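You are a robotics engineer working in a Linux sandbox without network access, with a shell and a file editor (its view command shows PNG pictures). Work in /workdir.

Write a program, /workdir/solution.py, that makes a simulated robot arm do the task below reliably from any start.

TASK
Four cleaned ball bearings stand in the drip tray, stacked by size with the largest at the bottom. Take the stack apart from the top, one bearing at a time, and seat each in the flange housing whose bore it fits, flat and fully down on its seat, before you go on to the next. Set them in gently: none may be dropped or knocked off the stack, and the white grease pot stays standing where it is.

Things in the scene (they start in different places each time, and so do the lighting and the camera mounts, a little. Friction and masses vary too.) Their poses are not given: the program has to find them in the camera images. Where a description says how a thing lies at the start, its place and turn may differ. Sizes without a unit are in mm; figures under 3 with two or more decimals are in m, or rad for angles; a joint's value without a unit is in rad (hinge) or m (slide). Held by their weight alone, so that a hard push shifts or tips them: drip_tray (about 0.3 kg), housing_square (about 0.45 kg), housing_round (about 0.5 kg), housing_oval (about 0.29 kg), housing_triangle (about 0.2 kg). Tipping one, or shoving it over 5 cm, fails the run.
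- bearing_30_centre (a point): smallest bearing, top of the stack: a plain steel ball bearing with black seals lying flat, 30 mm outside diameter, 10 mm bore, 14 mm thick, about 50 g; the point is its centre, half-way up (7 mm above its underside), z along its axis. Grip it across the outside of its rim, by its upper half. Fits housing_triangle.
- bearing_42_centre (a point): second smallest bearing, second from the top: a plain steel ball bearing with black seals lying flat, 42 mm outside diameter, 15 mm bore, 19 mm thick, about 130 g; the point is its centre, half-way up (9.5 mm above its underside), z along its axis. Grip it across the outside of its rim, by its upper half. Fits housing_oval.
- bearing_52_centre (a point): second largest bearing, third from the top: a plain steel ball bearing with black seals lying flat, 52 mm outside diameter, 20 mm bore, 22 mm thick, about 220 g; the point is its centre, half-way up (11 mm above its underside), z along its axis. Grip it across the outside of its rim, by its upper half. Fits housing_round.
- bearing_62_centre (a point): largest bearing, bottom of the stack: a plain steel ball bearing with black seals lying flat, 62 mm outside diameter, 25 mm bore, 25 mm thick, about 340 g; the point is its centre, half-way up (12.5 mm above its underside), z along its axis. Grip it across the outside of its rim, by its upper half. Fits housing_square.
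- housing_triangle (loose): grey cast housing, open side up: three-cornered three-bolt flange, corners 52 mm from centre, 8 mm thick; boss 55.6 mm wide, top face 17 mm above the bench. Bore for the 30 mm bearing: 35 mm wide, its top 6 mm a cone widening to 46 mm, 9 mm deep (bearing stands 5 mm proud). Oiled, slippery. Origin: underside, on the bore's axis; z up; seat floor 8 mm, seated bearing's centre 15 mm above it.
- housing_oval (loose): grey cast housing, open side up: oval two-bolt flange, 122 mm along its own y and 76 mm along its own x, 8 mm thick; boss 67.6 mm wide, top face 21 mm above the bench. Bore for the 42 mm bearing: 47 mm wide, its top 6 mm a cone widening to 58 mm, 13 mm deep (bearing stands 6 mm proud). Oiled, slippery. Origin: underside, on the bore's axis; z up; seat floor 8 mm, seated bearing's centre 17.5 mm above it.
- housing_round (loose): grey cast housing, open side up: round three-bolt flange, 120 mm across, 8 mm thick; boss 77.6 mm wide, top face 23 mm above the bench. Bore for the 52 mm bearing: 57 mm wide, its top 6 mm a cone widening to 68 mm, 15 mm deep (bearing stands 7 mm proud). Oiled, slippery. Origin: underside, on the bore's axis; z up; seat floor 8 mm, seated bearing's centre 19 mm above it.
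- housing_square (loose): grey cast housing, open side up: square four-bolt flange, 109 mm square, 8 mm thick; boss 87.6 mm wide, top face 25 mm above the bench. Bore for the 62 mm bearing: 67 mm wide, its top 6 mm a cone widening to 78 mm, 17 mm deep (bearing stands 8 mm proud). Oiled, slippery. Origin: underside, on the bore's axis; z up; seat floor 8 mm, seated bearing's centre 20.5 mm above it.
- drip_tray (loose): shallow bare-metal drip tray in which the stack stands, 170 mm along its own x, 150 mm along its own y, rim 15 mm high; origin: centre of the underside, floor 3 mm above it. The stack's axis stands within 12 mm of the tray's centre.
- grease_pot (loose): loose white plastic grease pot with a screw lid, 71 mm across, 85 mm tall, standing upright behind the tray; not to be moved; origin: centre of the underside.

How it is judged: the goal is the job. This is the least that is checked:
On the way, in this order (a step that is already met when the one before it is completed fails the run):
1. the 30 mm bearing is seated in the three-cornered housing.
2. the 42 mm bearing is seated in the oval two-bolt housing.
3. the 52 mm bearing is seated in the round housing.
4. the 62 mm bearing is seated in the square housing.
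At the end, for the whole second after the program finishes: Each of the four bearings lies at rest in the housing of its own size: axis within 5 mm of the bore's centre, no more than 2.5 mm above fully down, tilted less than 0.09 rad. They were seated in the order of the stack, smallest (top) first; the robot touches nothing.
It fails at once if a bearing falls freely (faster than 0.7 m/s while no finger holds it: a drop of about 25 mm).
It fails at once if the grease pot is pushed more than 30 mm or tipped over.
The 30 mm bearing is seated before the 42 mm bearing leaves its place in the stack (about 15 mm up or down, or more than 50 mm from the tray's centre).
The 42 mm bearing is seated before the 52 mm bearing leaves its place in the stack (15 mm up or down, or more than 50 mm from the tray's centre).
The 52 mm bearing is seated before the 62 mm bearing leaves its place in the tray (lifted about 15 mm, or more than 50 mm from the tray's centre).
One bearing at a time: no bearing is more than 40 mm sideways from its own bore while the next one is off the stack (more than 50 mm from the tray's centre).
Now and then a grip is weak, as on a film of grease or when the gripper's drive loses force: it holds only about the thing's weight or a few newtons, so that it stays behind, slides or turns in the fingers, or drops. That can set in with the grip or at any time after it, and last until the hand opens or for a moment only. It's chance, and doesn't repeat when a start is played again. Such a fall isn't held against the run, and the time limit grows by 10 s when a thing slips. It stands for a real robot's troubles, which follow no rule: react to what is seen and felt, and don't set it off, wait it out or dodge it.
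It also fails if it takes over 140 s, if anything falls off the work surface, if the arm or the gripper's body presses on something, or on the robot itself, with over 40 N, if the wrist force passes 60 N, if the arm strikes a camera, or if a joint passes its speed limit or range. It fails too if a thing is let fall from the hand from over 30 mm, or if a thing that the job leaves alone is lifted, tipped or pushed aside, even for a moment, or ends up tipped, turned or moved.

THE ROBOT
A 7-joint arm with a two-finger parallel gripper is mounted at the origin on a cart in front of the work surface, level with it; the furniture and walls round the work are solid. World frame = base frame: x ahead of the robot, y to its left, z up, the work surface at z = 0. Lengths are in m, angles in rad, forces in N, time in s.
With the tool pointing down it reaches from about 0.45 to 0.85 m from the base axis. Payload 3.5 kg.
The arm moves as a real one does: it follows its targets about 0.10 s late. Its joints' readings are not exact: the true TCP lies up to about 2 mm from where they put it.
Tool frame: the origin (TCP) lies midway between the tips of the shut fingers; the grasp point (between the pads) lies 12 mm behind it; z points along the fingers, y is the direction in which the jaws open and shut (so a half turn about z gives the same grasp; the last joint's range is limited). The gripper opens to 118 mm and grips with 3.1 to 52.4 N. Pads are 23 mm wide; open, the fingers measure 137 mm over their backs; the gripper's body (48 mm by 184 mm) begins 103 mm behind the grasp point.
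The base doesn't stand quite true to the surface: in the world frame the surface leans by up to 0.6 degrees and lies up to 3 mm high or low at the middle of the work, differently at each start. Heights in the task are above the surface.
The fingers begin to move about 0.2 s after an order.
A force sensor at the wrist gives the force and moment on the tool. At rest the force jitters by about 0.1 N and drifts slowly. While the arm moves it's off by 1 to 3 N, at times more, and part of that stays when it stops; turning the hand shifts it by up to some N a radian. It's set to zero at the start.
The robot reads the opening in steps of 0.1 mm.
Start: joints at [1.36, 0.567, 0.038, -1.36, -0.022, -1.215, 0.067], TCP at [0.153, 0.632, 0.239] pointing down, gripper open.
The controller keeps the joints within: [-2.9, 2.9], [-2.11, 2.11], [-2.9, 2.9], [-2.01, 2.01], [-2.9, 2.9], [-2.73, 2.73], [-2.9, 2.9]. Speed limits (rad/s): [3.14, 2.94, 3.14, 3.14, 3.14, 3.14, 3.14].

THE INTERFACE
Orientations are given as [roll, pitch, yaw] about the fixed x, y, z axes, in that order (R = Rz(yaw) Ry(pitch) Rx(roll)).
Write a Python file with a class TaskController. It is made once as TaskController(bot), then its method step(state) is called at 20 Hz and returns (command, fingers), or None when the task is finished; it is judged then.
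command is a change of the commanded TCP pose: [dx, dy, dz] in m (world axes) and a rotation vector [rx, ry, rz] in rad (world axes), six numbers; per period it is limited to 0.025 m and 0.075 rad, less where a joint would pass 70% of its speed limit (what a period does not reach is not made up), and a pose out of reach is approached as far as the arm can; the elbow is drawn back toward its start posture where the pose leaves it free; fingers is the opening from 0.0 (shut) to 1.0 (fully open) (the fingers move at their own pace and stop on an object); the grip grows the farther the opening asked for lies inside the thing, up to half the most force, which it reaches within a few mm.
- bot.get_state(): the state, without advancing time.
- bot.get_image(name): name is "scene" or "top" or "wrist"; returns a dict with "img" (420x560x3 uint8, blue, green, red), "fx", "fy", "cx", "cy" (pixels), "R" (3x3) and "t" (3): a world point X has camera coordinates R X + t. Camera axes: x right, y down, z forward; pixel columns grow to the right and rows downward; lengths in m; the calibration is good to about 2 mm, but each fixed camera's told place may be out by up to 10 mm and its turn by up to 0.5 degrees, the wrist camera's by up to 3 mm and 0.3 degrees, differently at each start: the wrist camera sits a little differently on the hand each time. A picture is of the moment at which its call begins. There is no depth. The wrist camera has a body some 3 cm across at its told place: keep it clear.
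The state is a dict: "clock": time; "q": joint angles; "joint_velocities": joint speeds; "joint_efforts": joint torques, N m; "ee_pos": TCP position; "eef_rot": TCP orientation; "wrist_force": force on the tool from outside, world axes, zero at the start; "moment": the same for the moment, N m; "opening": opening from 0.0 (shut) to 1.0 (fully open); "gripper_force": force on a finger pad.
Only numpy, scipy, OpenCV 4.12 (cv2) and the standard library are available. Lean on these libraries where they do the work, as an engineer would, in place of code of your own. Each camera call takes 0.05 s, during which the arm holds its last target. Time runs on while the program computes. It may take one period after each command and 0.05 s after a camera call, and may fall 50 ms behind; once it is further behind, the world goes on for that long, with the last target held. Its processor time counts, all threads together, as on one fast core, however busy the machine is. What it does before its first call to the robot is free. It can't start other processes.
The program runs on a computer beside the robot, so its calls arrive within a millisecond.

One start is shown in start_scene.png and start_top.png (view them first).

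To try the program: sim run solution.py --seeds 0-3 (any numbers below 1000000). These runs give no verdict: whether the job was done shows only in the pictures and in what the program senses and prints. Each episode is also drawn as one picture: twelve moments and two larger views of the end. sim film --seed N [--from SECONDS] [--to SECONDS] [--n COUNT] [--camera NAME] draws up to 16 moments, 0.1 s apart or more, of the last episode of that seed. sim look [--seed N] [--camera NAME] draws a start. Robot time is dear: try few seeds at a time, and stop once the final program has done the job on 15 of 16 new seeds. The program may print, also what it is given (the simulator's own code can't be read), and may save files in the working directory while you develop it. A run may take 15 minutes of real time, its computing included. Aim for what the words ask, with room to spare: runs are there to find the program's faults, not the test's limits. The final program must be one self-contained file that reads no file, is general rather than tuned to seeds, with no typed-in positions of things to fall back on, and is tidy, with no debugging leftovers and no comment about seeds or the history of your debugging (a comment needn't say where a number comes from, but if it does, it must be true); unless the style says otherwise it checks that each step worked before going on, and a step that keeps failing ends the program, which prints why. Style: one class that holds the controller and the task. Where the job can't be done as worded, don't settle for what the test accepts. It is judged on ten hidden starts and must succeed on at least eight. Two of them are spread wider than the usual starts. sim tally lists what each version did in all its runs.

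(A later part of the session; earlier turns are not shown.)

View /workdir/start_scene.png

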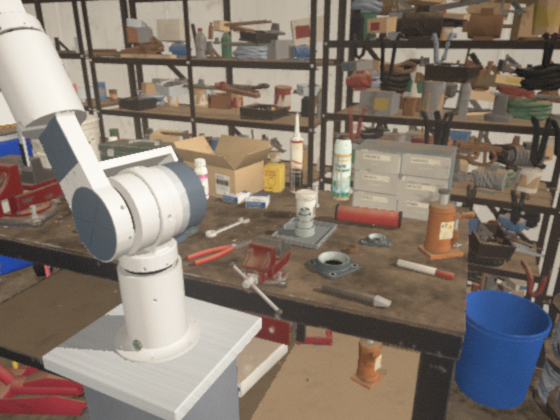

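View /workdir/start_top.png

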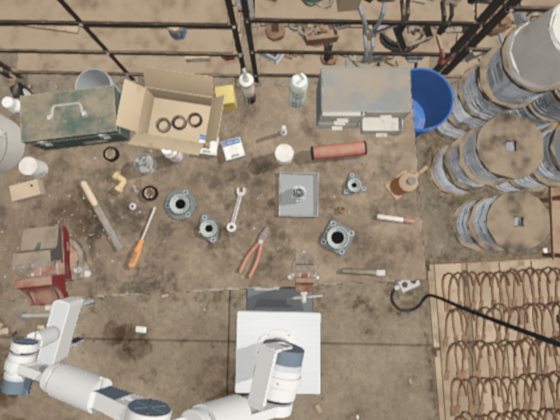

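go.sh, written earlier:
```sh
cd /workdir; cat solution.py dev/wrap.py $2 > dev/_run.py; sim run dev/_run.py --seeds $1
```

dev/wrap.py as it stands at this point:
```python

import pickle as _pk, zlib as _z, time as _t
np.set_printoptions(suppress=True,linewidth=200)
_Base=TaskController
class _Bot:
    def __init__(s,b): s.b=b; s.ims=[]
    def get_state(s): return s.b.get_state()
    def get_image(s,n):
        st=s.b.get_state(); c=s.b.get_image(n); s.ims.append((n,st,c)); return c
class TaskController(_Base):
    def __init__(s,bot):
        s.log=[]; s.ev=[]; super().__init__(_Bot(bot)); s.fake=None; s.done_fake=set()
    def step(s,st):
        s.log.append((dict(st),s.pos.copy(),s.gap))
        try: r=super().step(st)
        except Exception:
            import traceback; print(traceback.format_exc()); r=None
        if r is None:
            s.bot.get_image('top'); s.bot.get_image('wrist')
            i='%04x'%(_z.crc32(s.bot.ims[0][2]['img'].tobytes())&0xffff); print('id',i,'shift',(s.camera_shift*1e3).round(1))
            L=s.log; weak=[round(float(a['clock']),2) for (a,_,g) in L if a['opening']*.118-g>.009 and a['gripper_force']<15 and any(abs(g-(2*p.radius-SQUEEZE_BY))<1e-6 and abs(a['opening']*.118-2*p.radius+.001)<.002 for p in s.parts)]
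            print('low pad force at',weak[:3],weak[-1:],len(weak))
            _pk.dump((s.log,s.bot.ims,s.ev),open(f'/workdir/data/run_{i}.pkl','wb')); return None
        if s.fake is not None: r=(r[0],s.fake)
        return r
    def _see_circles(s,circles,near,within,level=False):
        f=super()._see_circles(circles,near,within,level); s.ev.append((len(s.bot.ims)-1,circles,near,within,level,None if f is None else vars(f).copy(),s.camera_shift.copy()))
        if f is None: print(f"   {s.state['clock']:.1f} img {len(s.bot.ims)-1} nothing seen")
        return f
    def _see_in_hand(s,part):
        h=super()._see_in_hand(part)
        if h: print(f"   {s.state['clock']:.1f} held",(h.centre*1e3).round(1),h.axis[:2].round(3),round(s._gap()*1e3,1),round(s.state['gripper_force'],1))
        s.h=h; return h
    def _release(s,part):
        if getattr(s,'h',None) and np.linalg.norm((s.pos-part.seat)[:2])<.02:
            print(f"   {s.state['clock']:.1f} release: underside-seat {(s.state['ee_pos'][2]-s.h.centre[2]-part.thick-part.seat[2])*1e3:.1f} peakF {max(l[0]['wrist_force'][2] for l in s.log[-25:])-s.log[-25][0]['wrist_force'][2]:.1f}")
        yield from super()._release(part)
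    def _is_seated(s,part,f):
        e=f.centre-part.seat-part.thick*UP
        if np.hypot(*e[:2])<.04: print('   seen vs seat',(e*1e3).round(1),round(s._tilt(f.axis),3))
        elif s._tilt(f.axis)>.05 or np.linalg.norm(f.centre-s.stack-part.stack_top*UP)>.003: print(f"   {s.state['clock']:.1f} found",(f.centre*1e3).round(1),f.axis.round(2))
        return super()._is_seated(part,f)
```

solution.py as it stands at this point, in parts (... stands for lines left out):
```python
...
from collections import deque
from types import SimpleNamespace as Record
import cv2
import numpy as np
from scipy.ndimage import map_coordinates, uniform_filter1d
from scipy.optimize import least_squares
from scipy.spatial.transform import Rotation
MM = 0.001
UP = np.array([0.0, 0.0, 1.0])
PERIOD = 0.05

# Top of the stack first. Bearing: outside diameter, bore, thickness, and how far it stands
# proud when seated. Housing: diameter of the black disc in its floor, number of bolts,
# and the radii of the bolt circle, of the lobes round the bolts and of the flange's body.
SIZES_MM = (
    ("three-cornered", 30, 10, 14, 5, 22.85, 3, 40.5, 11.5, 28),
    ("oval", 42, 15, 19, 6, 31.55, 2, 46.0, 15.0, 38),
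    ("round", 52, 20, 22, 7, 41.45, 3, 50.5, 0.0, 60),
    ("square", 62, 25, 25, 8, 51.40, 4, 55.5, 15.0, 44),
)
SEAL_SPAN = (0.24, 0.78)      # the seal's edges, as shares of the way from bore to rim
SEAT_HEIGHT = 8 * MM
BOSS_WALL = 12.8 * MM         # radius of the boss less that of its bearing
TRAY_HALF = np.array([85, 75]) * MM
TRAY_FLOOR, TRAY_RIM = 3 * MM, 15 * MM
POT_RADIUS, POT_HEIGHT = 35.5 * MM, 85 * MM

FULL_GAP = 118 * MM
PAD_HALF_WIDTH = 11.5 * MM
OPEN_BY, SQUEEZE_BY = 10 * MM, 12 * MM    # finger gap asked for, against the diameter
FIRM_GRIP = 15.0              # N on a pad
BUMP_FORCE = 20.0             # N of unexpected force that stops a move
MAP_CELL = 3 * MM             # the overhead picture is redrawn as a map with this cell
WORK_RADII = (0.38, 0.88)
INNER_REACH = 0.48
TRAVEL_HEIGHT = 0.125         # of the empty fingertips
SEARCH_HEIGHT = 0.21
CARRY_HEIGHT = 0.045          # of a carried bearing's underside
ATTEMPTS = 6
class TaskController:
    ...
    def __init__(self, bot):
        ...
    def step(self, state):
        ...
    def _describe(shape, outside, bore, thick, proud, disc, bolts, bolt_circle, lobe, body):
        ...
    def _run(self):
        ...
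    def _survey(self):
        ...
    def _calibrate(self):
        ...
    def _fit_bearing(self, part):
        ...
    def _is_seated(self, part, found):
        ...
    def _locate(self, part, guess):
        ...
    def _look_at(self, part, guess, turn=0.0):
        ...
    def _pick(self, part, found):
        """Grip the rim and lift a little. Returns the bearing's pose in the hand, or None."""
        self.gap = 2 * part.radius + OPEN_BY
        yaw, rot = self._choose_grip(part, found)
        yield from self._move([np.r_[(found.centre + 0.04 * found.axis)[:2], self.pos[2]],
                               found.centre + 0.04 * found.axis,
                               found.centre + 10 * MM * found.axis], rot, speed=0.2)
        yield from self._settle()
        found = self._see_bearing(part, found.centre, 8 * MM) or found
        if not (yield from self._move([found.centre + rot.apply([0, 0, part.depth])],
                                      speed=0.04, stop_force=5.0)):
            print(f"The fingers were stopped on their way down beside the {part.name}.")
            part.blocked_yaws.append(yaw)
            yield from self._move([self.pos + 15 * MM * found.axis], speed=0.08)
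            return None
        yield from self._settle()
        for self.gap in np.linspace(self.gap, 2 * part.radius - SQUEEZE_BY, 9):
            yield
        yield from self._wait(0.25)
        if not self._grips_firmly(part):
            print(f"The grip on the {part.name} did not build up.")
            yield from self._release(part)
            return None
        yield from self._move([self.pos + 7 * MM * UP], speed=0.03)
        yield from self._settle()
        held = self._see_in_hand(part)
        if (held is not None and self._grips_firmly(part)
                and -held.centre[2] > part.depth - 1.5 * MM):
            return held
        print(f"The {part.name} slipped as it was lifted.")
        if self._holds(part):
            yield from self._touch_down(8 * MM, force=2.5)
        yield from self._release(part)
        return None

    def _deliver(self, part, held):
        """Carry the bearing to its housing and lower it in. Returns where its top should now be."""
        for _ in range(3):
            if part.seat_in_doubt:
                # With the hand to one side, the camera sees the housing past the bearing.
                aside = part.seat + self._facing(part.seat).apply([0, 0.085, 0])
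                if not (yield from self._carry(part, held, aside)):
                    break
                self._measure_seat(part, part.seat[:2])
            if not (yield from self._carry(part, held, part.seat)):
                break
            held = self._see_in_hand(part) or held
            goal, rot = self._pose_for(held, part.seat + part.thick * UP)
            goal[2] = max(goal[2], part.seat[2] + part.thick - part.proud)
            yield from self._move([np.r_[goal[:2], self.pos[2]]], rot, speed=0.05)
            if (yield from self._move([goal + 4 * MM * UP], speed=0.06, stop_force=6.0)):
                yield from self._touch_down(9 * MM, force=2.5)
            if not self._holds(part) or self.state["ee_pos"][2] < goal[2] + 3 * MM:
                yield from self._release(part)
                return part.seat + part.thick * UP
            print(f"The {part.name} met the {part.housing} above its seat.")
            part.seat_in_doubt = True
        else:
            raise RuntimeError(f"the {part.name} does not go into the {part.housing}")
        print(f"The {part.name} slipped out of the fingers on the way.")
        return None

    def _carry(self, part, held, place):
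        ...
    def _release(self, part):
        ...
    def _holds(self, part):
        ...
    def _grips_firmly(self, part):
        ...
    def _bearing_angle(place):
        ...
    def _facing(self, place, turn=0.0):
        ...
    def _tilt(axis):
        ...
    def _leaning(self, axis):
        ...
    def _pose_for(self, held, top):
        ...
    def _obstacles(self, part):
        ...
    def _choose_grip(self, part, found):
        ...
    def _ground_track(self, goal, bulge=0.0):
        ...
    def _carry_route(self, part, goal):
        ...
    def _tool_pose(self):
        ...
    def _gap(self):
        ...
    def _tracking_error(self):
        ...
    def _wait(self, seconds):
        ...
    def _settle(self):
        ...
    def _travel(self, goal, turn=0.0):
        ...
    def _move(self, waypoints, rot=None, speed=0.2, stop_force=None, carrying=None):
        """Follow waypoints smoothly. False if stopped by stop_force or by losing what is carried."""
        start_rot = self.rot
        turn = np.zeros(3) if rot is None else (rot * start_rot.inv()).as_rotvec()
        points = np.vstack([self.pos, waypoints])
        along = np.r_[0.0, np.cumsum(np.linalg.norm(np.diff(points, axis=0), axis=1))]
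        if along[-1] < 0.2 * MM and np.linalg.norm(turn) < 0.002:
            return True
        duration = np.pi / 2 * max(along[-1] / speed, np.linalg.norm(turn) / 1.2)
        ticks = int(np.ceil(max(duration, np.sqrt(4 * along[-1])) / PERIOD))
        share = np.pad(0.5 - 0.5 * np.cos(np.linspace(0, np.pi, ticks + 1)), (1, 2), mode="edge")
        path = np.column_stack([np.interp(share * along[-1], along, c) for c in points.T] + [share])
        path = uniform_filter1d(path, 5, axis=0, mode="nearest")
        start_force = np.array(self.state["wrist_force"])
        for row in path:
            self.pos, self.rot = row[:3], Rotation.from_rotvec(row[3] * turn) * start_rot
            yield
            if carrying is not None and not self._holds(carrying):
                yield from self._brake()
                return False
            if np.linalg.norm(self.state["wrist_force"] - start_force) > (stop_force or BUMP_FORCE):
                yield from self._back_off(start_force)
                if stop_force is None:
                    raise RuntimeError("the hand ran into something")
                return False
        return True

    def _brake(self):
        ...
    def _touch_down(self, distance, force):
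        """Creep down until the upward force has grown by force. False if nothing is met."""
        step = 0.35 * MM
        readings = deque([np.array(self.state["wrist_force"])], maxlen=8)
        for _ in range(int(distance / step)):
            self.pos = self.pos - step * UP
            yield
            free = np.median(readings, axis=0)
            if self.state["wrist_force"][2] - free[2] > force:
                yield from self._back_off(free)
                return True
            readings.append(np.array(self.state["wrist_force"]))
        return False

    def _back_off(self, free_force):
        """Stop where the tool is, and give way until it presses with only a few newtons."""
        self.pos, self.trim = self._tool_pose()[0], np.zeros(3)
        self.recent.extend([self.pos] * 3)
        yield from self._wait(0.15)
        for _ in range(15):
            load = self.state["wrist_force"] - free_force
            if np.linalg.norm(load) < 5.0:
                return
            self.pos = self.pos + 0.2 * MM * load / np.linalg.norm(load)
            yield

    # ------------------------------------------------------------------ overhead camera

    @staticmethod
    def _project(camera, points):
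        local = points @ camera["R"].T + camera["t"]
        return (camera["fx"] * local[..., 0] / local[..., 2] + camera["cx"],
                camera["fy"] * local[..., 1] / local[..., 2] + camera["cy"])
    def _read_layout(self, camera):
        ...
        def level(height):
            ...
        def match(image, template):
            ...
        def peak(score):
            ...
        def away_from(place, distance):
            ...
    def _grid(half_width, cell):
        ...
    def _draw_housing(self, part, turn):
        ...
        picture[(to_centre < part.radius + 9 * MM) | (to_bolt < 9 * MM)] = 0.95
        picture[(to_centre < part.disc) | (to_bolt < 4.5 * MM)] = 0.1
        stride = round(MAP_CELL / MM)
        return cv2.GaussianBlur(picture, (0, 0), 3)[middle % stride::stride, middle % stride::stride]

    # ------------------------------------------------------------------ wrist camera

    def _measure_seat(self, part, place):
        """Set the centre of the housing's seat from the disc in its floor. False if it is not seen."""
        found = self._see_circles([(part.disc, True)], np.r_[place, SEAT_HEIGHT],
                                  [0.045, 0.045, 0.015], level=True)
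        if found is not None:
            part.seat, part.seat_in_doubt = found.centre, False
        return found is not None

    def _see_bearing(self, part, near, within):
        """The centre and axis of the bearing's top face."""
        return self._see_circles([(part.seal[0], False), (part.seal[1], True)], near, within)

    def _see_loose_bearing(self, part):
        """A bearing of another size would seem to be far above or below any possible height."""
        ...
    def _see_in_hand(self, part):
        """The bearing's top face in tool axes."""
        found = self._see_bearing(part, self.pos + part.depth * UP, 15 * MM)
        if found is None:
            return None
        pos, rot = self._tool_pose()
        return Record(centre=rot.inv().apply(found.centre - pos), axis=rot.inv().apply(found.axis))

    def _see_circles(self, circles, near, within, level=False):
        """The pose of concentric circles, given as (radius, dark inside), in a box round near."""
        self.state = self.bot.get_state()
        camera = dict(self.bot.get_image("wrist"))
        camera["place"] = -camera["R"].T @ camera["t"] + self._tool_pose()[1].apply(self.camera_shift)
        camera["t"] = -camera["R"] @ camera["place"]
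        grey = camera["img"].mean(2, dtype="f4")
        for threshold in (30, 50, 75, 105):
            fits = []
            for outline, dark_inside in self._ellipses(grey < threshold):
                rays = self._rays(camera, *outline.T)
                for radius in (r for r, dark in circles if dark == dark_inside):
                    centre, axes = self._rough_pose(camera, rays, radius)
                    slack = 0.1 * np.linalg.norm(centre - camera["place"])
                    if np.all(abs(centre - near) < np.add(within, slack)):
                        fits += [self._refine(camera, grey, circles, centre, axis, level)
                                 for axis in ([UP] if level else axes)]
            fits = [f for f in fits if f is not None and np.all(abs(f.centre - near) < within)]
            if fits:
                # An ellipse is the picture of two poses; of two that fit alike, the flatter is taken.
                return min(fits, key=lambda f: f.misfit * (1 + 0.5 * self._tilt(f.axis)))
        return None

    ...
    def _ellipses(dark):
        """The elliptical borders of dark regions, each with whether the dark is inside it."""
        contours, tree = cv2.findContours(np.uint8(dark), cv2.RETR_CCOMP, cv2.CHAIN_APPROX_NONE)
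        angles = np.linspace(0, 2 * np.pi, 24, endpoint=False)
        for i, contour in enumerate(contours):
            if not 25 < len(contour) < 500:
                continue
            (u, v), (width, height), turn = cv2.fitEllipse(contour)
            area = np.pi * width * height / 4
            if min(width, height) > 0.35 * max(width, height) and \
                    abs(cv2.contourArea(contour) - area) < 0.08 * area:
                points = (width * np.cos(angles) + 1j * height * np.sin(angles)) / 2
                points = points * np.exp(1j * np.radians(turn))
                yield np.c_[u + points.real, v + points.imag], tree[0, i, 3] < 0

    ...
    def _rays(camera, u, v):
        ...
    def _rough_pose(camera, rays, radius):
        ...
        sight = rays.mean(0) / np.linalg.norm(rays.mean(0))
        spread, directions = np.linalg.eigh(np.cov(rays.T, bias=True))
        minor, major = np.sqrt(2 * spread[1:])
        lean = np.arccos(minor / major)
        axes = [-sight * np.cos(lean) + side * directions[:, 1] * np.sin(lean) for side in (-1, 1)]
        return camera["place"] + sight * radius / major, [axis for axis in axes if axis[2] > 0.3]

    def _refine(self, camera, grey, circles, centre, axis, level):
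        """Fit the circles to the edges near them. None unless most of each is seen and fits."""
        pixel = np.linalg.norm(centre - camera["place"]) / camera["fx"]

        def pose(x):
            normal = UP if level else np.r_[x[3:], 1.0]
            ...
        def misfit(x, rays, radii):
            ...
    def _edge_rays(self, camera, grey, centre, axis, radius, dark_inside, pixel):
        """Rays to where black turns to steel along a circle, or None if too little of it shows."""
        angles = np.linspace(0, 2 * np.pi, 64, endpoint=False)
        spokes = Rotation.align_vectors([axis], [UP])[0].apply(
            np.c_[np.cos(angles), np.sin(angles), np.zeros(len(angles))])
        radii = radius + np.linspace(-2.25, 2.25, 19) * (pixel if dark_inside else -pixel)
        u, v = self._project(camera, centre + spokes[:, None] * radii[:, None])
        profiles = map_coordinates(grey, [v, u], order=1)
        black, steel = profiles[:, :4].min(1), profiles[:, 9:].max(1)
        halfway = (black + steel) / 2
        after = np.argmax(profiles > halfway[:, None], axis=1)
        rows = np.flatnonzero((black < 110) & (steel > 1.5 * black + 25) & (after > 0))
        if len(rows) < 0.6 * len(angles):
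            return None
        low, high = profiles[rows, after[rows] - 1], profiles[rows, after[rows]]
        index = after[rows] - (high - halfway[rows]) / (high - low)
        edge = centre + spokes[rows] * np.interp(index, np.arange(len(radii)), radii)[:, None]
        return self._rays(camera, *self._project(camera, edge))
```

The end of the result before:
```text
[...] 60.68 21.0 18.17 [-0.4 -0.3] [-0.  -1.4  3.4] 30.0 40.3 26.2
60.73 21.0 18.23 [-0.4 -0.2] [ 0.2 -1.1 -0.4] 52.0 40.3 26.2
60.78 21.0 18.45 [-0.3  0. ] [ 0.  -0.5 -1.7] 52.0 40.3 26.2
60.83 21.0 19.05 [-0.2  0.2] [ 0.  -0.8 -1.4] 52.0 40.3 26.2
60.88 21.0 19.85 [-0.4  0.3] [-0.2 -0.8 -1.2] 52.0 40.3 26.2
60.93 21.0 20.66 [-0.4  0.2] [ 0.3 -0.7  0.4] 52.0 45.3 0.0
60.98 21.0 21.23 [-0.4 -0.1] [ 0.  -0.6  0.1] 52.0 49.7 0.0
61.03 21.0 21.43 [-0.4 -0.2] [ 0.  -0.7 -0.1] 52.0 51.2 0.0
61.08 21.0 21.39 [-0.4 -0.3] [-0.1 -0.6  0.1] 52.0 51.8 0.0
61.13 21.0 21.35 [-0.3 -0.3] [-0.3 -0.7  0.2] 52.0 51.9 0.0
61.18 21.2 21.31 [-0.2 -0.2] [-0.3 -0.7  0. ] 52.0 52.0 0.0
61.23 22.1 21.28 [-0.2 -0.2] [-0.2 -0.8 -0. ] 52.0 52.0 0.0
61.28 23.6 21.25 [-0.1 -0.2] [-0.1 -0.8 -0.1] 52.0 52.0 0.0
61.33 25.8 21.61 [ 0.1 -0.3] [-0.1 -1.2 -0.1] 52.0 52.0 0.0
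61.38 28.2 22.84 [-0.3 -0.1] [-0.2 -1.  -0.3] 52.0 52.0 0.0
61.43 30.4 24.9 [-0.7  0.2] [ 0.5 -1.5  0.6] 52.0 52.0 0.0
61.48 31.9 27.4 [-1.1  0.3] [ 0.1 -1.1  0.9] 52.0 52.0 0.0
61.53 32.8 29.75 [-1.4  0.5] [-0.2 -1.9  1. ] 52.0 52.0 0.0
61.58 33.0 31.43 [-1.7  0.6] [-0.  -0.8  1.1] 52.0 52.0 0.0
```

```bash
cd /workdir; python3 -c "
import pickle,numpy as np,cv2
T=[]
for i,ts in [('1e0d',[21.0,23.9,25.9,31.0]),('6569',[25.5,28.2,38,68.0]),('832c',[26.6,30.4,36,54.8])]:
 log,ims,ev=pickle.load(open(f'data/run_{i}.pkl','rb'))
 for t in ts:
  n,st,c=min(ims[1:],key=lambda a:abs(a[1]['clock']-t)); T.append(cv2.resize(c['img'][190:330,255:395],(450,450),interpolation=cv2.INTER_CUBIC))
cv2.imwrite('m.png',np.vstack([np.hstack(T[i:i+4]) for i in range(0,12,4)]))
"
```

View /workdir/m.png

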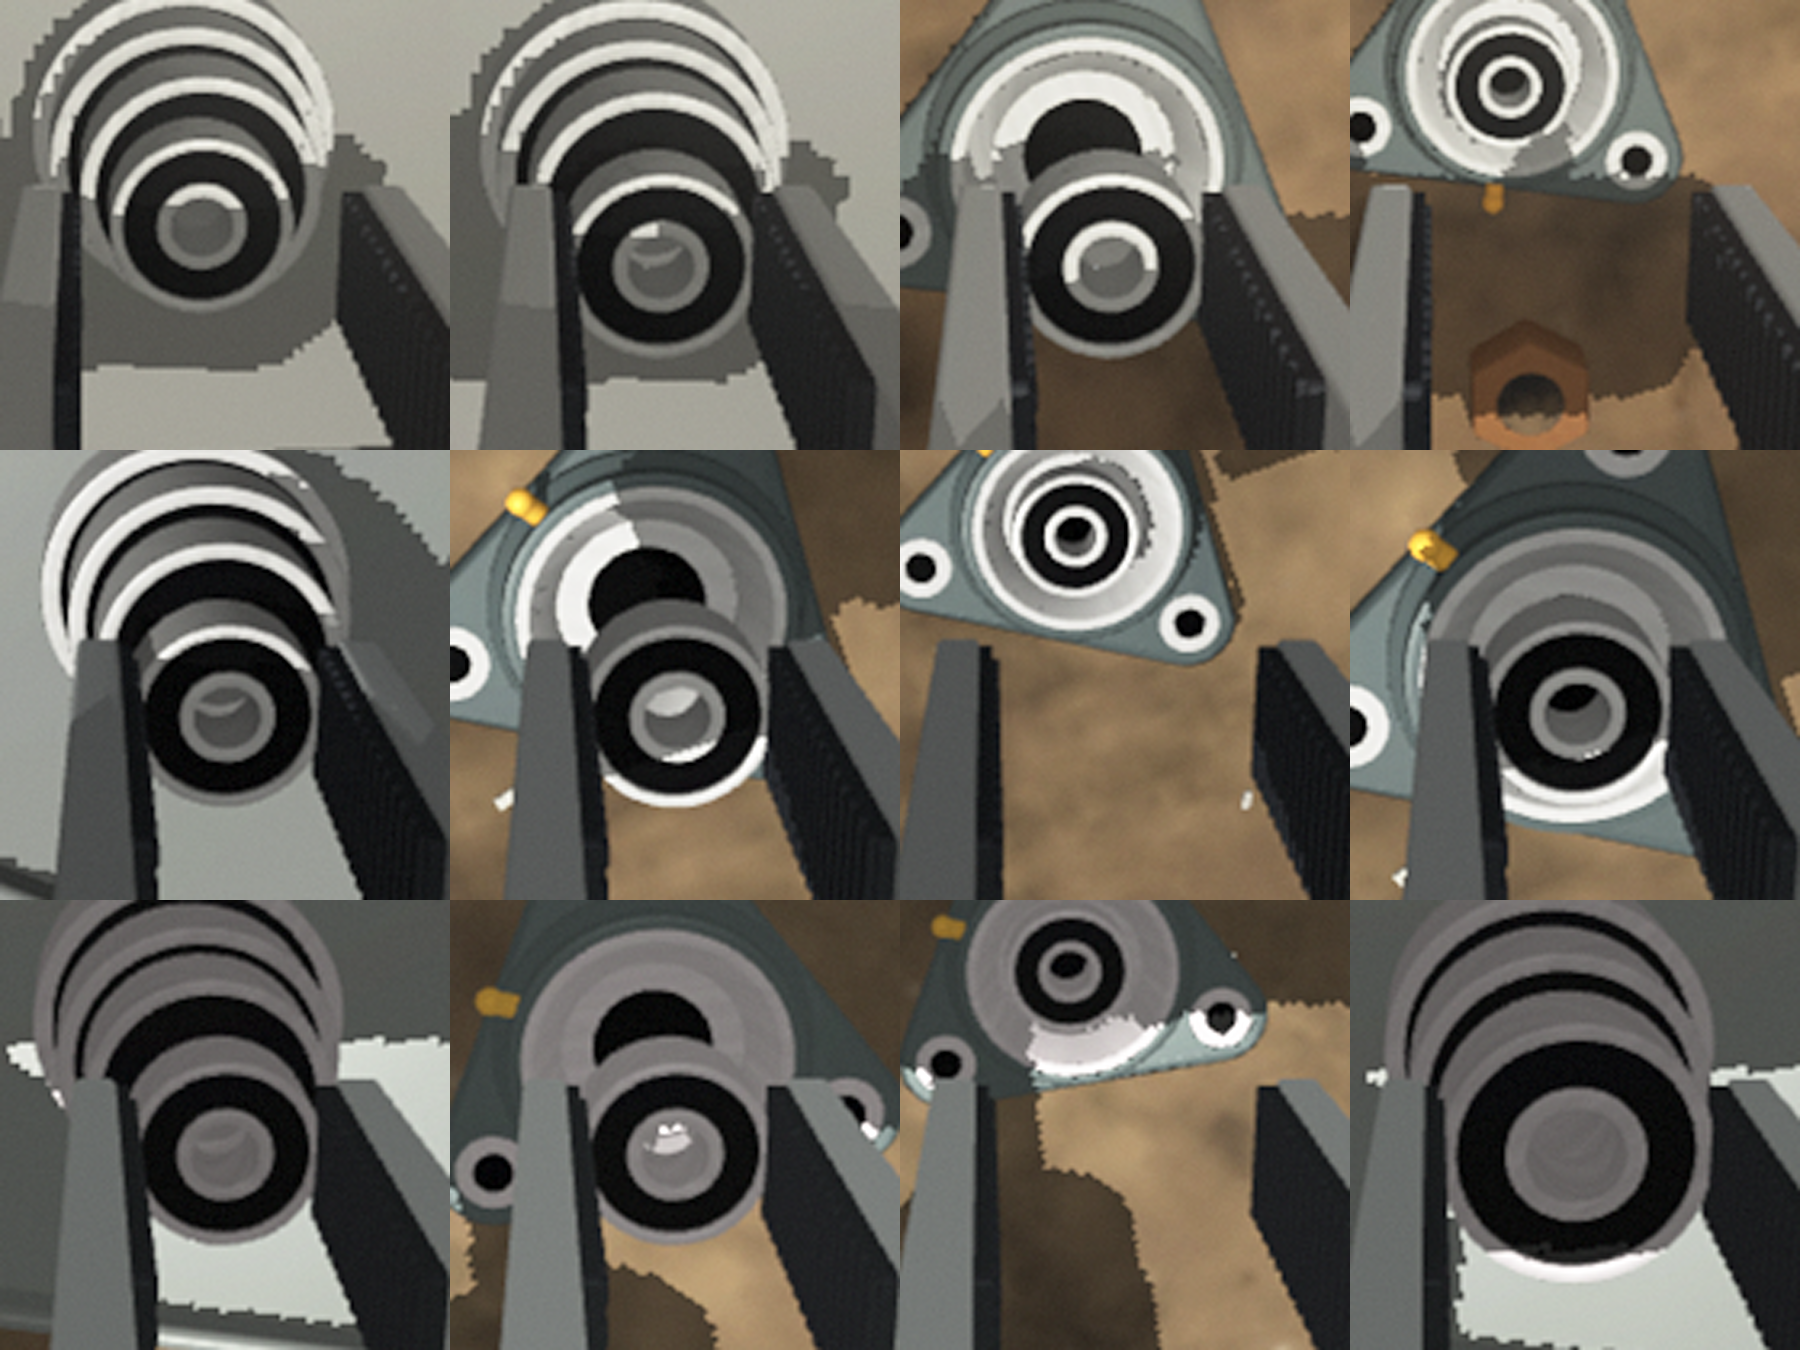

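```bash
cd /workdir; python3 - <<'E'
s=open('solution.py').read()
def rep(a,b,n=1):
    global s
    assert s.count(a)>=1,a
    s=s.replace(a,b)
a=s.index('    def _measure_seat'); b=s.index('    def _see_bearing')
s=s[:a]+'''    def _picture(self):
        """A wrist picture with its corrected calibration."""
        self.state = self.bot.get_state()
        camera = dict(self.bot.get_image("wrist"))
        camera["place"] = -camera["R"].T @ camera["t"] + self._tool_pose()[1].apply(self.camera_shift)
        camera["t"] = -camera["R"] @ camera["place"]
        camera["grey"] = camera["img"].mean(2, dtype="f4")
        return camera

    def _measure_seat(self, part, place):
        """Set the centre of the housing's seat from the disc in its floor. False if it is not seen."""
        camera = self._picture()
        disc = self._find_circles(camera, [(part.disc, True)], np.r_[place, SEAT_HEIGHT],
                                  [0.045, 0.045, 0.02], level=True)
        if disc is None:
            return False
        # The bolt holes lie level with the disc, and their wider circle gives a truer distance.
        sight, spans = disc.centre - camera["place"], []
        for outline, dark_inside in self._ellipses(camera["grey"] < 60):
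            rough = self._rough_pose(camera, self._rays(camera, *outline.T), BOLT_HOLE)[0]
            if dark_inside and np.linalg.norm(rough - disc.centre) < 0.15:
                hole = self._refine(camera, [(BOLT_HOLE, True)], rough, UP, level=True)
                if hole is not None:
                    ray = hole.centre - camera["place"]
                    spans.append(np.linalg.norm(ray * sight[2] / ray[2] - sight) / part.bolt_circle)
        spans = [span for span in spans if abs(span - 1) < 0.03]
        part.seat = camera["place"] + sight / (np.median(spans) if spans else 1.0)
        part.seat_in_doubt = False
        return True

'''+s[b:]
rep('''        return self._see_circles([(part.seal[0], False), (part.seal[1], True)], near, within)''',
'''        seal = [(part.seal[0], False), (part.seal[1], True)]
        return self._find_circles(self._picture(), seal, near, within)''')
rep('def _see_circles(self, circles,','def _find_circles(self, camera, circles,')
rep('''near."""
        self.state = self.bot.get_state()
        camera = dict(self.bot.get_image("wrist"))
        camera["place"] = -camera["R"].T @ camera["t"] + self._tool_pose()[1].apply(self.camera_shift)
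        camera["t"] = -camera["R"] @ camera["place"]
        grey = camera["img"].mean(2, dtype="f4")
''','''near."""
''')
rep('self._ellipses(grey < threshold)','self._ellipses(camera["grey"] < threshold)')
rep('camera, grey, ','camera, ')
rep('map_coordinates(grey,','map_coordinates(camera["grey"],')
rep('25 < len(contour)','16 < len(contour)')
rep('''        rows = np.flatnonzero((black < 110) & (steel > 1.5 * black + 25) & (after > 0))
''','''        uncovered = steel > 0.85 * np.percentile(steel, 30)     # a finger pad can hide the thin rim
        rows = np.flatnonzero(uncovered & (black < 110) & (steel > 1.5 * black + 25) & (after > 0))
''')
rep('''SEAT_HEIGHT = 8 * MM
''','''SEAT_HEIGHT = 8 * MM
BOLT_HOLE = 4.5 * MM          # radius, roughly
''')
a=s.index('    def _back_off'); b=s.index('    # ------------------------------------------------------------------ overhead')
s=s[:a]+'''    def _give_way(self, load):
        """Pull the reference back from ahead of the tool to a little behind it."""
        self.pos = self._tool_pose()[0] + 0.8 * MM * load / np.linalg.norm(load)
        self.recent.extend([self.pos] * 3)

'''+s[b:]
rep('''            if np.linalg.norm(self.state["wrist_force"] - start_force) > (stop_force or BUMP_FORCE):
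                yield from self._back_off(start_force)
                if stop_force is None:
''','''            load = self.state["wrist_force"] - start_force
            if np.linalg.norm(load) > (stop_force or BUMP_FORCE):
                self._give_way(load)
                if stop_force is None:
                    yield from self._wait(0.2)
''')
rep('''        step = 0.35 * MM
        readings = deque([np.array(self.state["wrist_force"])], maxlen=8)
''','''        step = 0.25 * MM
        readings = deque([self.state["wrist_force"][2]], maxlen=12)
''')
rep('''            free = np.median(readings, axis=0)
            if self.state["wrist_force"][2] - free[2] > force:
                yield from self._back_off(free)
                return True
            readings.append(np.array(self.state["wrist_force"]))
''','''            if self.state["wrist_force"][2] - np.median(readings) > force:
                self._give_way(UP)
                return True
            readings.append(self.state["wrist_force"][2])
''')
open('solution.py','w').write(s)
w=open('dev/wrap.py').read()
w=w.replace('def _see_circles(s,circles','def _find_circles(s,cam,circles').replace('super()._see_circles(circles','super()._find_circles(cam,circles')
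w=w.replace(''' peakF {max(l[0]['wrist_force'][2] for l in s.log[-25:])-s.log[-25][0]['wrist_force'][2]:.1f}")
        yield from super()._release(part)''','''")
        yield from super()._release(part)
        print(f"      peakF {max(l[0]['wrist_force'][2] for l in s.log[-35:])-s.log[-1][0]['wrist_force'][2]:.1f}")''')
w=w.replace("a['gripper_force']<15 and","0<a['gripper_force']<15 and")
open('dev/wrap.py','w').write(w)
E
cat > dev/replay.py <<'E'
import sys,pickle,time,cv2,numpy as np
sys.path.insert(0,'.')
import solution as S
np.set_printoptions(suppress=True,linewidth=200)
class Bot:
    def get_state(s): return s.st
    def get_image(s,n): return s.cam
for i in sys.argv[1:]:
    log,ims,ev=pickle.load(open(f'data/run_{i}.pkl','rb')); b=Bot(); b.st=ims[0][1]; T=S.TaskController(b); T.camera_shift=ev[-1][-1]; print(i); out={}; held=[]
    for k,circles,near,within,level,f,sh in ev:
        n,b.st,b.cam=ims[k]
        if level:
            p=[p for p in T.parts if abs(p.disc-circles[0][0])<.001][0]; t0=time.process_time(); ok=T._measure_seat(p,near[:2])
            out.setdefault(p.name,[]).append(f'H{(p.seat*1e3).round(1)}')
        else:
            p=[p for p in T.parts if abs(p.seal[0]-circles[0][0])<.001][0]; g=T._see_bearing(p,near,within)
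            if g is None: print('none',k,f is None); continue
            if p.seat is not None and np.linalg.norm(g.centre-p.seat-p.thick*S.UP)<.008: out[p.name].append(f'B{((g.centre-p.thick*S.UP)*1e3).round(1)}')
            if np.ndim(within)==0 and within>.01: held.append(round(float(g.centre[2]-b.st['ee_pos'][2])*1e3,1))
    for k,v in out.items(): print(' ',k,*v[:7])
    print(held)
E
python3 dev/replay.py 38ad 1e0d 6569 832c
```

```text
38ad
  30 mm bearing H[352.6 365.3   9.2] H[352.3 366.6  10.7] B[351.1 366.6  12.5]
  42 mm bearing H[532.6 262.1  11.9] B[533.8 264.   11.9]
  52 mm bearing H[ 563.2 -154.6    9.8] B[ 562.1 -153.3   10.3]
  62 mm bearing H[ 448.2 -319.9   11.4] B[ 447.6 -318.4    9.8]
[4.4, 4.7, 4.6, 5.3, 5.4, 6.8, 6.8, 6.9, 6.9]
1e0d
  52 mm bearing H[362.9 357.5   8. ] B[361.8 358.9   8.8]
  42 mm bearing H[538.  375.1   7.5] B[535.9 375.8   7.2]
  30 mm bearing H[ 560.1 -180.9    3.4] B[ 559.9 -179.5    8. ] B[ 560.1 -180.2    7.8] H[ 560.2 -179.8    4.8] B[ 558.2 -178.2    7.7]
  62 mm bearing H[ 448.4 -279.2   10.7] B[ 446.4 -277.8    8.6]
[2.8, 2.5, 2.8, 2.8, 4.7, 4.6, 6.4, 6.1, 8.0, 8.0]
6569
  62 mm bearing H[464.2 321.5  11.7]
  42 mm bearing H[601.  370.3   9.2]
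  30 mm bearing H[ 625.2 -250.     1.6] H[ 626.5 -249.6    3. ] B[ 625.8 -249.3    6. ] B[ 626.1 -249.8    6.1] H[ 626.5 -249.6    3.1] B[ 625.4 -249.2    6.1] B[ 625.6 -249.7    6. ]
  52 mm bearing H[ 431.4 -224.7    5.1]
[3.6, 3.5, 3.7, 3.6, 3.4, 3.5, 3.6, 4.2, 4.1, 4.6, 4.3, 3.5, 3.8]
832c
  30 mm bearing H[560.6 399.4   3.4] B[560.9 401.3   7.5] B[561.7 401.    7.5] H[560.1 400.2   5.2] B[557.9 399.7   7. ]
  52 mm bearing H[368.2 265.7   5.1] B[365.9 265.3   5.7]
  62 mm bearing H[ 618.  -279.2    9.1] B[ 617.2 -278.     6.5]
  42 mm bearing H[ 512.2 -379.5    5.1] B[ 511.7 -378.7    4.9]
[4.5, 4.4, 4.4, 4.3, 5.5, 5.5, 5.8, 5.9, 7.4, 7.5]
```

```bash
cd /workdir; sed -i 's/22.85, 3, 40.5, 11.5, 28/23.0, 3, 40.0, 12.0, 28/; s/31.55, 2, 46.0/31.5, 2, 46.0/; s/41.45, 3, 50.5/41.4, 3, 50.4/; s/51.40, 4, 55.5/51.4, 4, 55.9/; s/part.depth - 1.5 \* MM/part.depth - 2 * MM/; s/goal + 4 \* MM \* UP/goal + 3.5 * MM * UP/' solution.py; sed -i 's/23.0, 3, 40.0/22.7, 3, 40.0/' solution.py; bash dev/go.sh 2,4,50,55,61,76
```

```text
seed 2: ran (73.55 s, 0.25 s of it while the program computed)
  peaks (forces smoothed over 0.04 s; joint_speed as a share of its limit): {'wrist_N': 15.12, 'joint_speed': 0.31}
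  printed:
       25.1 held [ 0.4  0.1 -4. ] [0.008 0.003] 28.2 26.2
       27.8 held [ 0.5  0.1 -4.4] [0.015 0.018] 28.2 26.2
       29.9 release: underside-seat 0.2
          peakF 8.2
       seen vs seat [0.5 1.3 0.6] 0.008
    32.1 s: the 30 mm bearing is seated in the three-cornered housing.
       37.9 held [-0.8  0.1 -4.4] [-0.001  0.006] 40.3 26.2
       40.3 held [-0.8  0.1 -4.2] [0.003 0.008] 40.3 26.2
       42.1 release: underside-seat 0.5
          peakF 9.3
       seen vs seat [-0.2  0.4  0.9] 0.008
    45.1 s: the 42 mm bearing is seated in the oval housing.
       50.6 held [ 0.5  0.1 -6.6] [-0.007  0.005] 50.8 26.2
       53.6 held [ 0.6  0.  -6.8] [0.004 0.017] 50.8 26.2
       55.6 release: underside-seat -0.1
          peakF 14.7
       seen vs seat [ 0.5  2.6 -0.1] 0.018
    57.9 s: the 52 mm bearing is seated in the round housing.
       64.8 held [ 0.8  0.1 -7.4] [-0.007  0.004] 60.8 26.2
       67.7 held [ 0.9  0.1 -7.4] [-0.002  0.007] 60.8 26.2
       69.7 release: underside-seat -0.3
          peakF 4.2
       seen vs seat [-0.8 -0.1  0.1] 0.007
    72.1 s: the 62 mm bearing is seated in the square housing.
    All four bearings are seated.
    id 6569 shift [ 2.1 -0.1 -1. ]
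    low pad force at [] [] 0
seed 4: ran (83.34 s, 0.29 s of it while the program computed)
  peaks (forces smoothed over 0.04 s; joint_speed as a share of its limit): {'wrist_N': 12.63, 'joint_speed': 0.31}
  printed:
    The grip on the 30 mm bearing did not build up.
          peakF 0.0
       33.5 held [-1.1  0.6 -3.5] [0.036 0.001] 28.2 26.2
       35.4 held [-1.2  0.6 -3.4] [0.034 0.004] 28.2 26.2
       37.1 release: underside-seat 0.6
          peakF 9.0
       seen vs seat [0.3 1.  0.8] 0.015
    39.7 s: the 30 mm bearing is seated in the three-cornered housing.
       45.4 held [-0.5  0.6 -5.1] [ 0.013 -0.002] 40.5 26.2
       48.0 held [-0.5  0.6 -5.1] [0.002 0.   ] 40.5 26.2
       49.7 release: underside-seat 1.0
          peakF 12.5
       seen vs seat [-2.9  3.4  1.1] 0.013
    52.5 s: the 42 mm bearing is seated in the oval housing.
       60.1 held [ 0.3  0.5 -6.2] [0.007 0.002] 50.7 26.2
       63.5 held [ 0.2  0.5 -6. ] [0.005 0.003] 50.7 26.2
       65.4 release: underside-seat 0.3
          peakF 11.6
       seen vs seat [-1.7  3.   1. ] 0.007
    67.6 s: the 52 mm bearing is seated in the round housing.
       74.7 held [ 0.1  0.5 -6.8] [ 0.012 -0.002] 60.8 26.2
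       77.7 held [ 0.2  0.5 -6.9] [0.006 0.   ] 60.8 26.2
       79.6 release: underside-seat 0.1
          peakF 13.7
       seen vs seat [-0.   0.8  0.6] 0.008
    81.9 s: the 62 mm bearing is seated in the square housing.
    All four bearings are seated.
    id c479 shift [-0.9  1.  -1.7]
    low pad force at [26.64, 32.04, 43.84] [72.59] 5
seed 50: ran (74.7 s, 0.3 s of it while the program computed)
  peaks (forces smoothed over 0.04 s; joint_speed as a share of its limit): {'wrist_N': 12.95, 'joint_speed': 0.31}
  printed:
       24.5 held [-0.6  0.5 -3.8] [0.005 0.014] 27.7 26.2
       27.1 held [-0.8  0.5 -3.3] [0.013 0.014] 27.7 26.2
       29.4 release: underside-seat -0.1
          peakF 6.1
       seen vs seat [-0.6  0.6 -0.1] 0.023
    31.6 s: the 30 mm bearing is seated in the three-cornered housing.
       37.5 held [ 0.4  0.5 -5.4] [0.003 0.01 ] 40.4 26.2
       39.6 held [ 0.4  0.5 -5.3] [0.006 0.009] 40.4 26.2
       41.5 release: underside-seat 0.2
          peakF 6.5
       seen vs seat [-0.7 -0.3  0.7] 0.01
    43.8 s: the 42 mm bearing is seated in the oval housing.
       49.4 held [ 0.2  0.5 -6. ] [0.002 0.01 ] 50.5 26.2
       54.0 held [ 0.3  0.5 -6.3] [0.014 0.019] 50.5 26.2
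       56.0 release: underside-seat -0.5
          peakF 14.6
       seen vs seat [-0.1  1.  -0.3] 0.016
    58.4 s: the 52 mm bearing is seated in the round housing.
       60.9 found [510.4 143.5  27.9] [ 0.01 -0.01  1.  ]
       66.0 held [ 0.1  0.5 -6.7] [0.002 0.009] 60.7 26.2
       69.0 held [ 0.2  0.5 -6.9] [0.009 0.018] 60.7 26.2
       71.0 release: underside-seat -0.5
          peakF 5.5
       seen vs seat [-1.6 -0.8 -0.7] 0.015
    73.2 s: the 62 mm bearing is seated in the square housing.
    All four bearings are seated.
    id f5a4 shift [-0.  -0.4 -0.7]
    low pad force at [47.95, 64.65] [64.65] 2
seed 55: ran (63.3 s, 0.3 s of it while the program computed)
  peaks (forces smoothed over 0.04 s; joint_speed as a share of its limit): {'wrist_N': 15.72, 'joint_speed': 0.33}
  printed:
       26.3 held [-0.6  0.5 -2.8] [0.013 0.006] 27.7 26.2
       29.8 held [-0.6  0.5 -2.6] [0.014 0.   ] 27.7 26.2
       31.8 release: underside-seat 0.0
          peakF 11.5
       seen vs seat [-0.8  0.3  1. ] 0.018
    34.0 s: the 30 mm bearing is seated in the three-cornered housing.
       41.6 held [ 0.7  0.4 -5.5] [0.004 0.004] 40.7 26.2
       44.2 held [ 0.7  0.4 -5.3] [ 0.005 -0.001] 40.7 26.2
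       46.0 release: underside-seat 0.7
          peakF 14.1
       seen vs seat [-0.4  0.4  0.4] 0.022
    48.4 s: the 42 mm bearing is seated in the oval housing.
       55.4 held [-3.   0.6  1.2] [0.016 0.002] 40.0 3.8
    The 52 mm bearing slipped as it was lifted.
          peakF 8.4
       58.0 found [674.7   6.9  50. ] [ 0. -0.  1.]
    Stopped: the hand ran into something.
    id 5506 shift [-1.6  1.5  2.3]
    low pad force at [24.9, 40.5, 53.3] [60.9] 4
seed 61: ran (102.13 s, 0.28 s of it while the program computed)
  peaks (forces smoothed over 0.04 s; joint_speed as a share of its limit): {'wrist_N': 19.24, 'joint_speed': 0.31}
  printed:
       25.5 held [-0.5  0.3 -3.5] [0.009 0.008] 28.1 26.2
       27.6 held [-0.7  0.3 -3. ] [0.013 0.004] 28.1 26.2
       29.6 release: underside-seat 0.2
          peakF 7.9
       seen vs seat [0.5 0.  1.4] 0.023
    31.9 s: the 30 mm bearing is seated in the three-cornered housing.
       38.2 held [ 0.5  0.3 -5.1] [0.002 0.004] 40.4 26.2
       39.7 held [ 0.6  0.3 -5.2] [-0.002  0.004] 40.4 26.2
       41.6 release: underside-seat 0.8
          peakF 7.5
       seen vs seat [-1.1  0.9  1.3] 0.015
    44.0 s: the 42 mm bearing is seated in the oval housing.
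       49.2 held [ 0.8  0.3 -6.4] [-0.001  0.005] 50.8 26.2
       52.5 held [ 0.8  0.3 -6.3] [-0.005  0.005] 50.8 26.2
       54.6 release: underside-seat -0.2
          peakF 2.5
       seen vs seat [-1.4 -0.  -0.5] 0.012
    56.9 s: the 52 mm bearing is seated in the round housing.
       64.0 held [-0.6  0.9  0.7] [0.016 0.006] 50.1 0.5
    The 62 mm bearing slipped as it was lifted.
          peakF 17.5
       66.2 found [550.9 -79.4  24.9] [ 0.   -0.01  1.  ]
       70.4 held [ 0.2  0.3 -7.2] [0.004 0.004] 60.7 26.2
       74.1 held [ 0.2  0.3 -7.3] [-0.004  0.005] 60.7 26.2
       76.2 release: underside-seat 0.6
          peakF 0.9
       78.6 found [630.8 422.3  48.1] [0.01 0.01 1.  ]
       81.0 img 30 nothing seen
    The grip on the 62 mm bearing did not build up.
          peakF 0.1
       85.1 found [631.9 435.4  49. ] [ 0.01 -0.03  1.  ]
       86.2 img 32 nothing seen
    The grip on the 62 mm bearing did not build up.
          peakF 0.2
       90.1 found [631.6 436.4  47.4] [ 0.02 -0.02  1.  ]
       91.1 img 34 nothing seen
    The grip on the 62 mm bearing did not build up.
          peakF 0.0
       94.9 found [631.7 436.7  47.8] [ 0.03 -0.01  1.  ]
       96.8 img 36 nothing seen
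    The grip on the 62 mm bearing did not build up.
          peakF 0.6
       100.7 found [631.6 436.6  47.4] [ 0.02 -0.01  1.  ]
    Stopped: the 62 mm bearing was not seated in 6 attempts.
    id 8ab3 shift [ 1.2  2.  -1. ]
    low pad force at [47.98, 62.88, 69.23] [69.23] 3
seed 76: ran (76.9 s, 0.25 s of it while the program computed)
  peaks (forces smoothed over 0.04 s; joint_speed as a share of its limit): {'wrist_N': 10.6, 'joint_speed': 0.31}
  printed:
       25.1 held [-0.6  0.5 -3.4] [-0.001 -0.005] 28.1 26.2
       27.6 held [-0.8  0.6 -2.8] [ 0.009 -0.004] 28.1 26.2
       29.9 release: underside-seat -0.3
          peakF 6.8
       seen vs seat [-0.7 -0.3  1.1] 0.021
    32.2 s: the 30 mm bearing is seated in the three-cornered housing.
       38.5 held [-0.6  0.5 -4.8] [-0.007 -0.003] 40.4 26.2
       41.9 held [-0.8  0.6 -4.3] [ 0.004 -0.008] 40.4 26.2
       44.0 release: underside-seat -0.0
          peakF 9.7
       seen vs seat [-0.7  0.2  0.4] 0.007
    46.4 s: the 42 mm bearing is seated in the oval housing.
       53.5 held [ 0.8  0.6 -5.9] [-0.003 -0.002] 50.7 26.2
       56.0 held [ 0.8  0.5 -5.6] [-0.001  0.001] 50.7 26.2
       58.0 release: underside-seat -0.1
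          peakF 2.9
       seen vs seat [-1.5  0.7  0.4] 0.011
    60.2 s: the 52 mm bearing is seated in the round housing.
       66.8 held [-1.   0.5 -6.1] [-0.003 -0.003] 60.7 26.2
       71.3 held [-1.1  0.5 -5.8] [0.004 0.001] 60.7 26.2
       73.2 release: underside-seat -0.1
          peakF 7.3
       seen vs seat [-0.5 -0.   0.4] 0.01
    75.5 s: the 62 mm bearing is seated in the square housing.
    All four bearings are seated.
    id b731 shift [0.9 2.5 1.4]
    low pad force at [51.7] [51.7] 1
seed 2 drawn, picture: /workdir/pics/film_14_2.png
seed 4 drawn, picture: /workdir/pics/film_14_4.png
seed 50 drawn, picture: /workdir/pics/film_14_50.png
seed 55 drawn, picture: /workdir/pics/film_14_55.png
seed 61 drawn, picture: /workdir/pics/film_14_61.png
seed 76 drawn, picture: /workdir/pics/film_14_76.png
6 run
```

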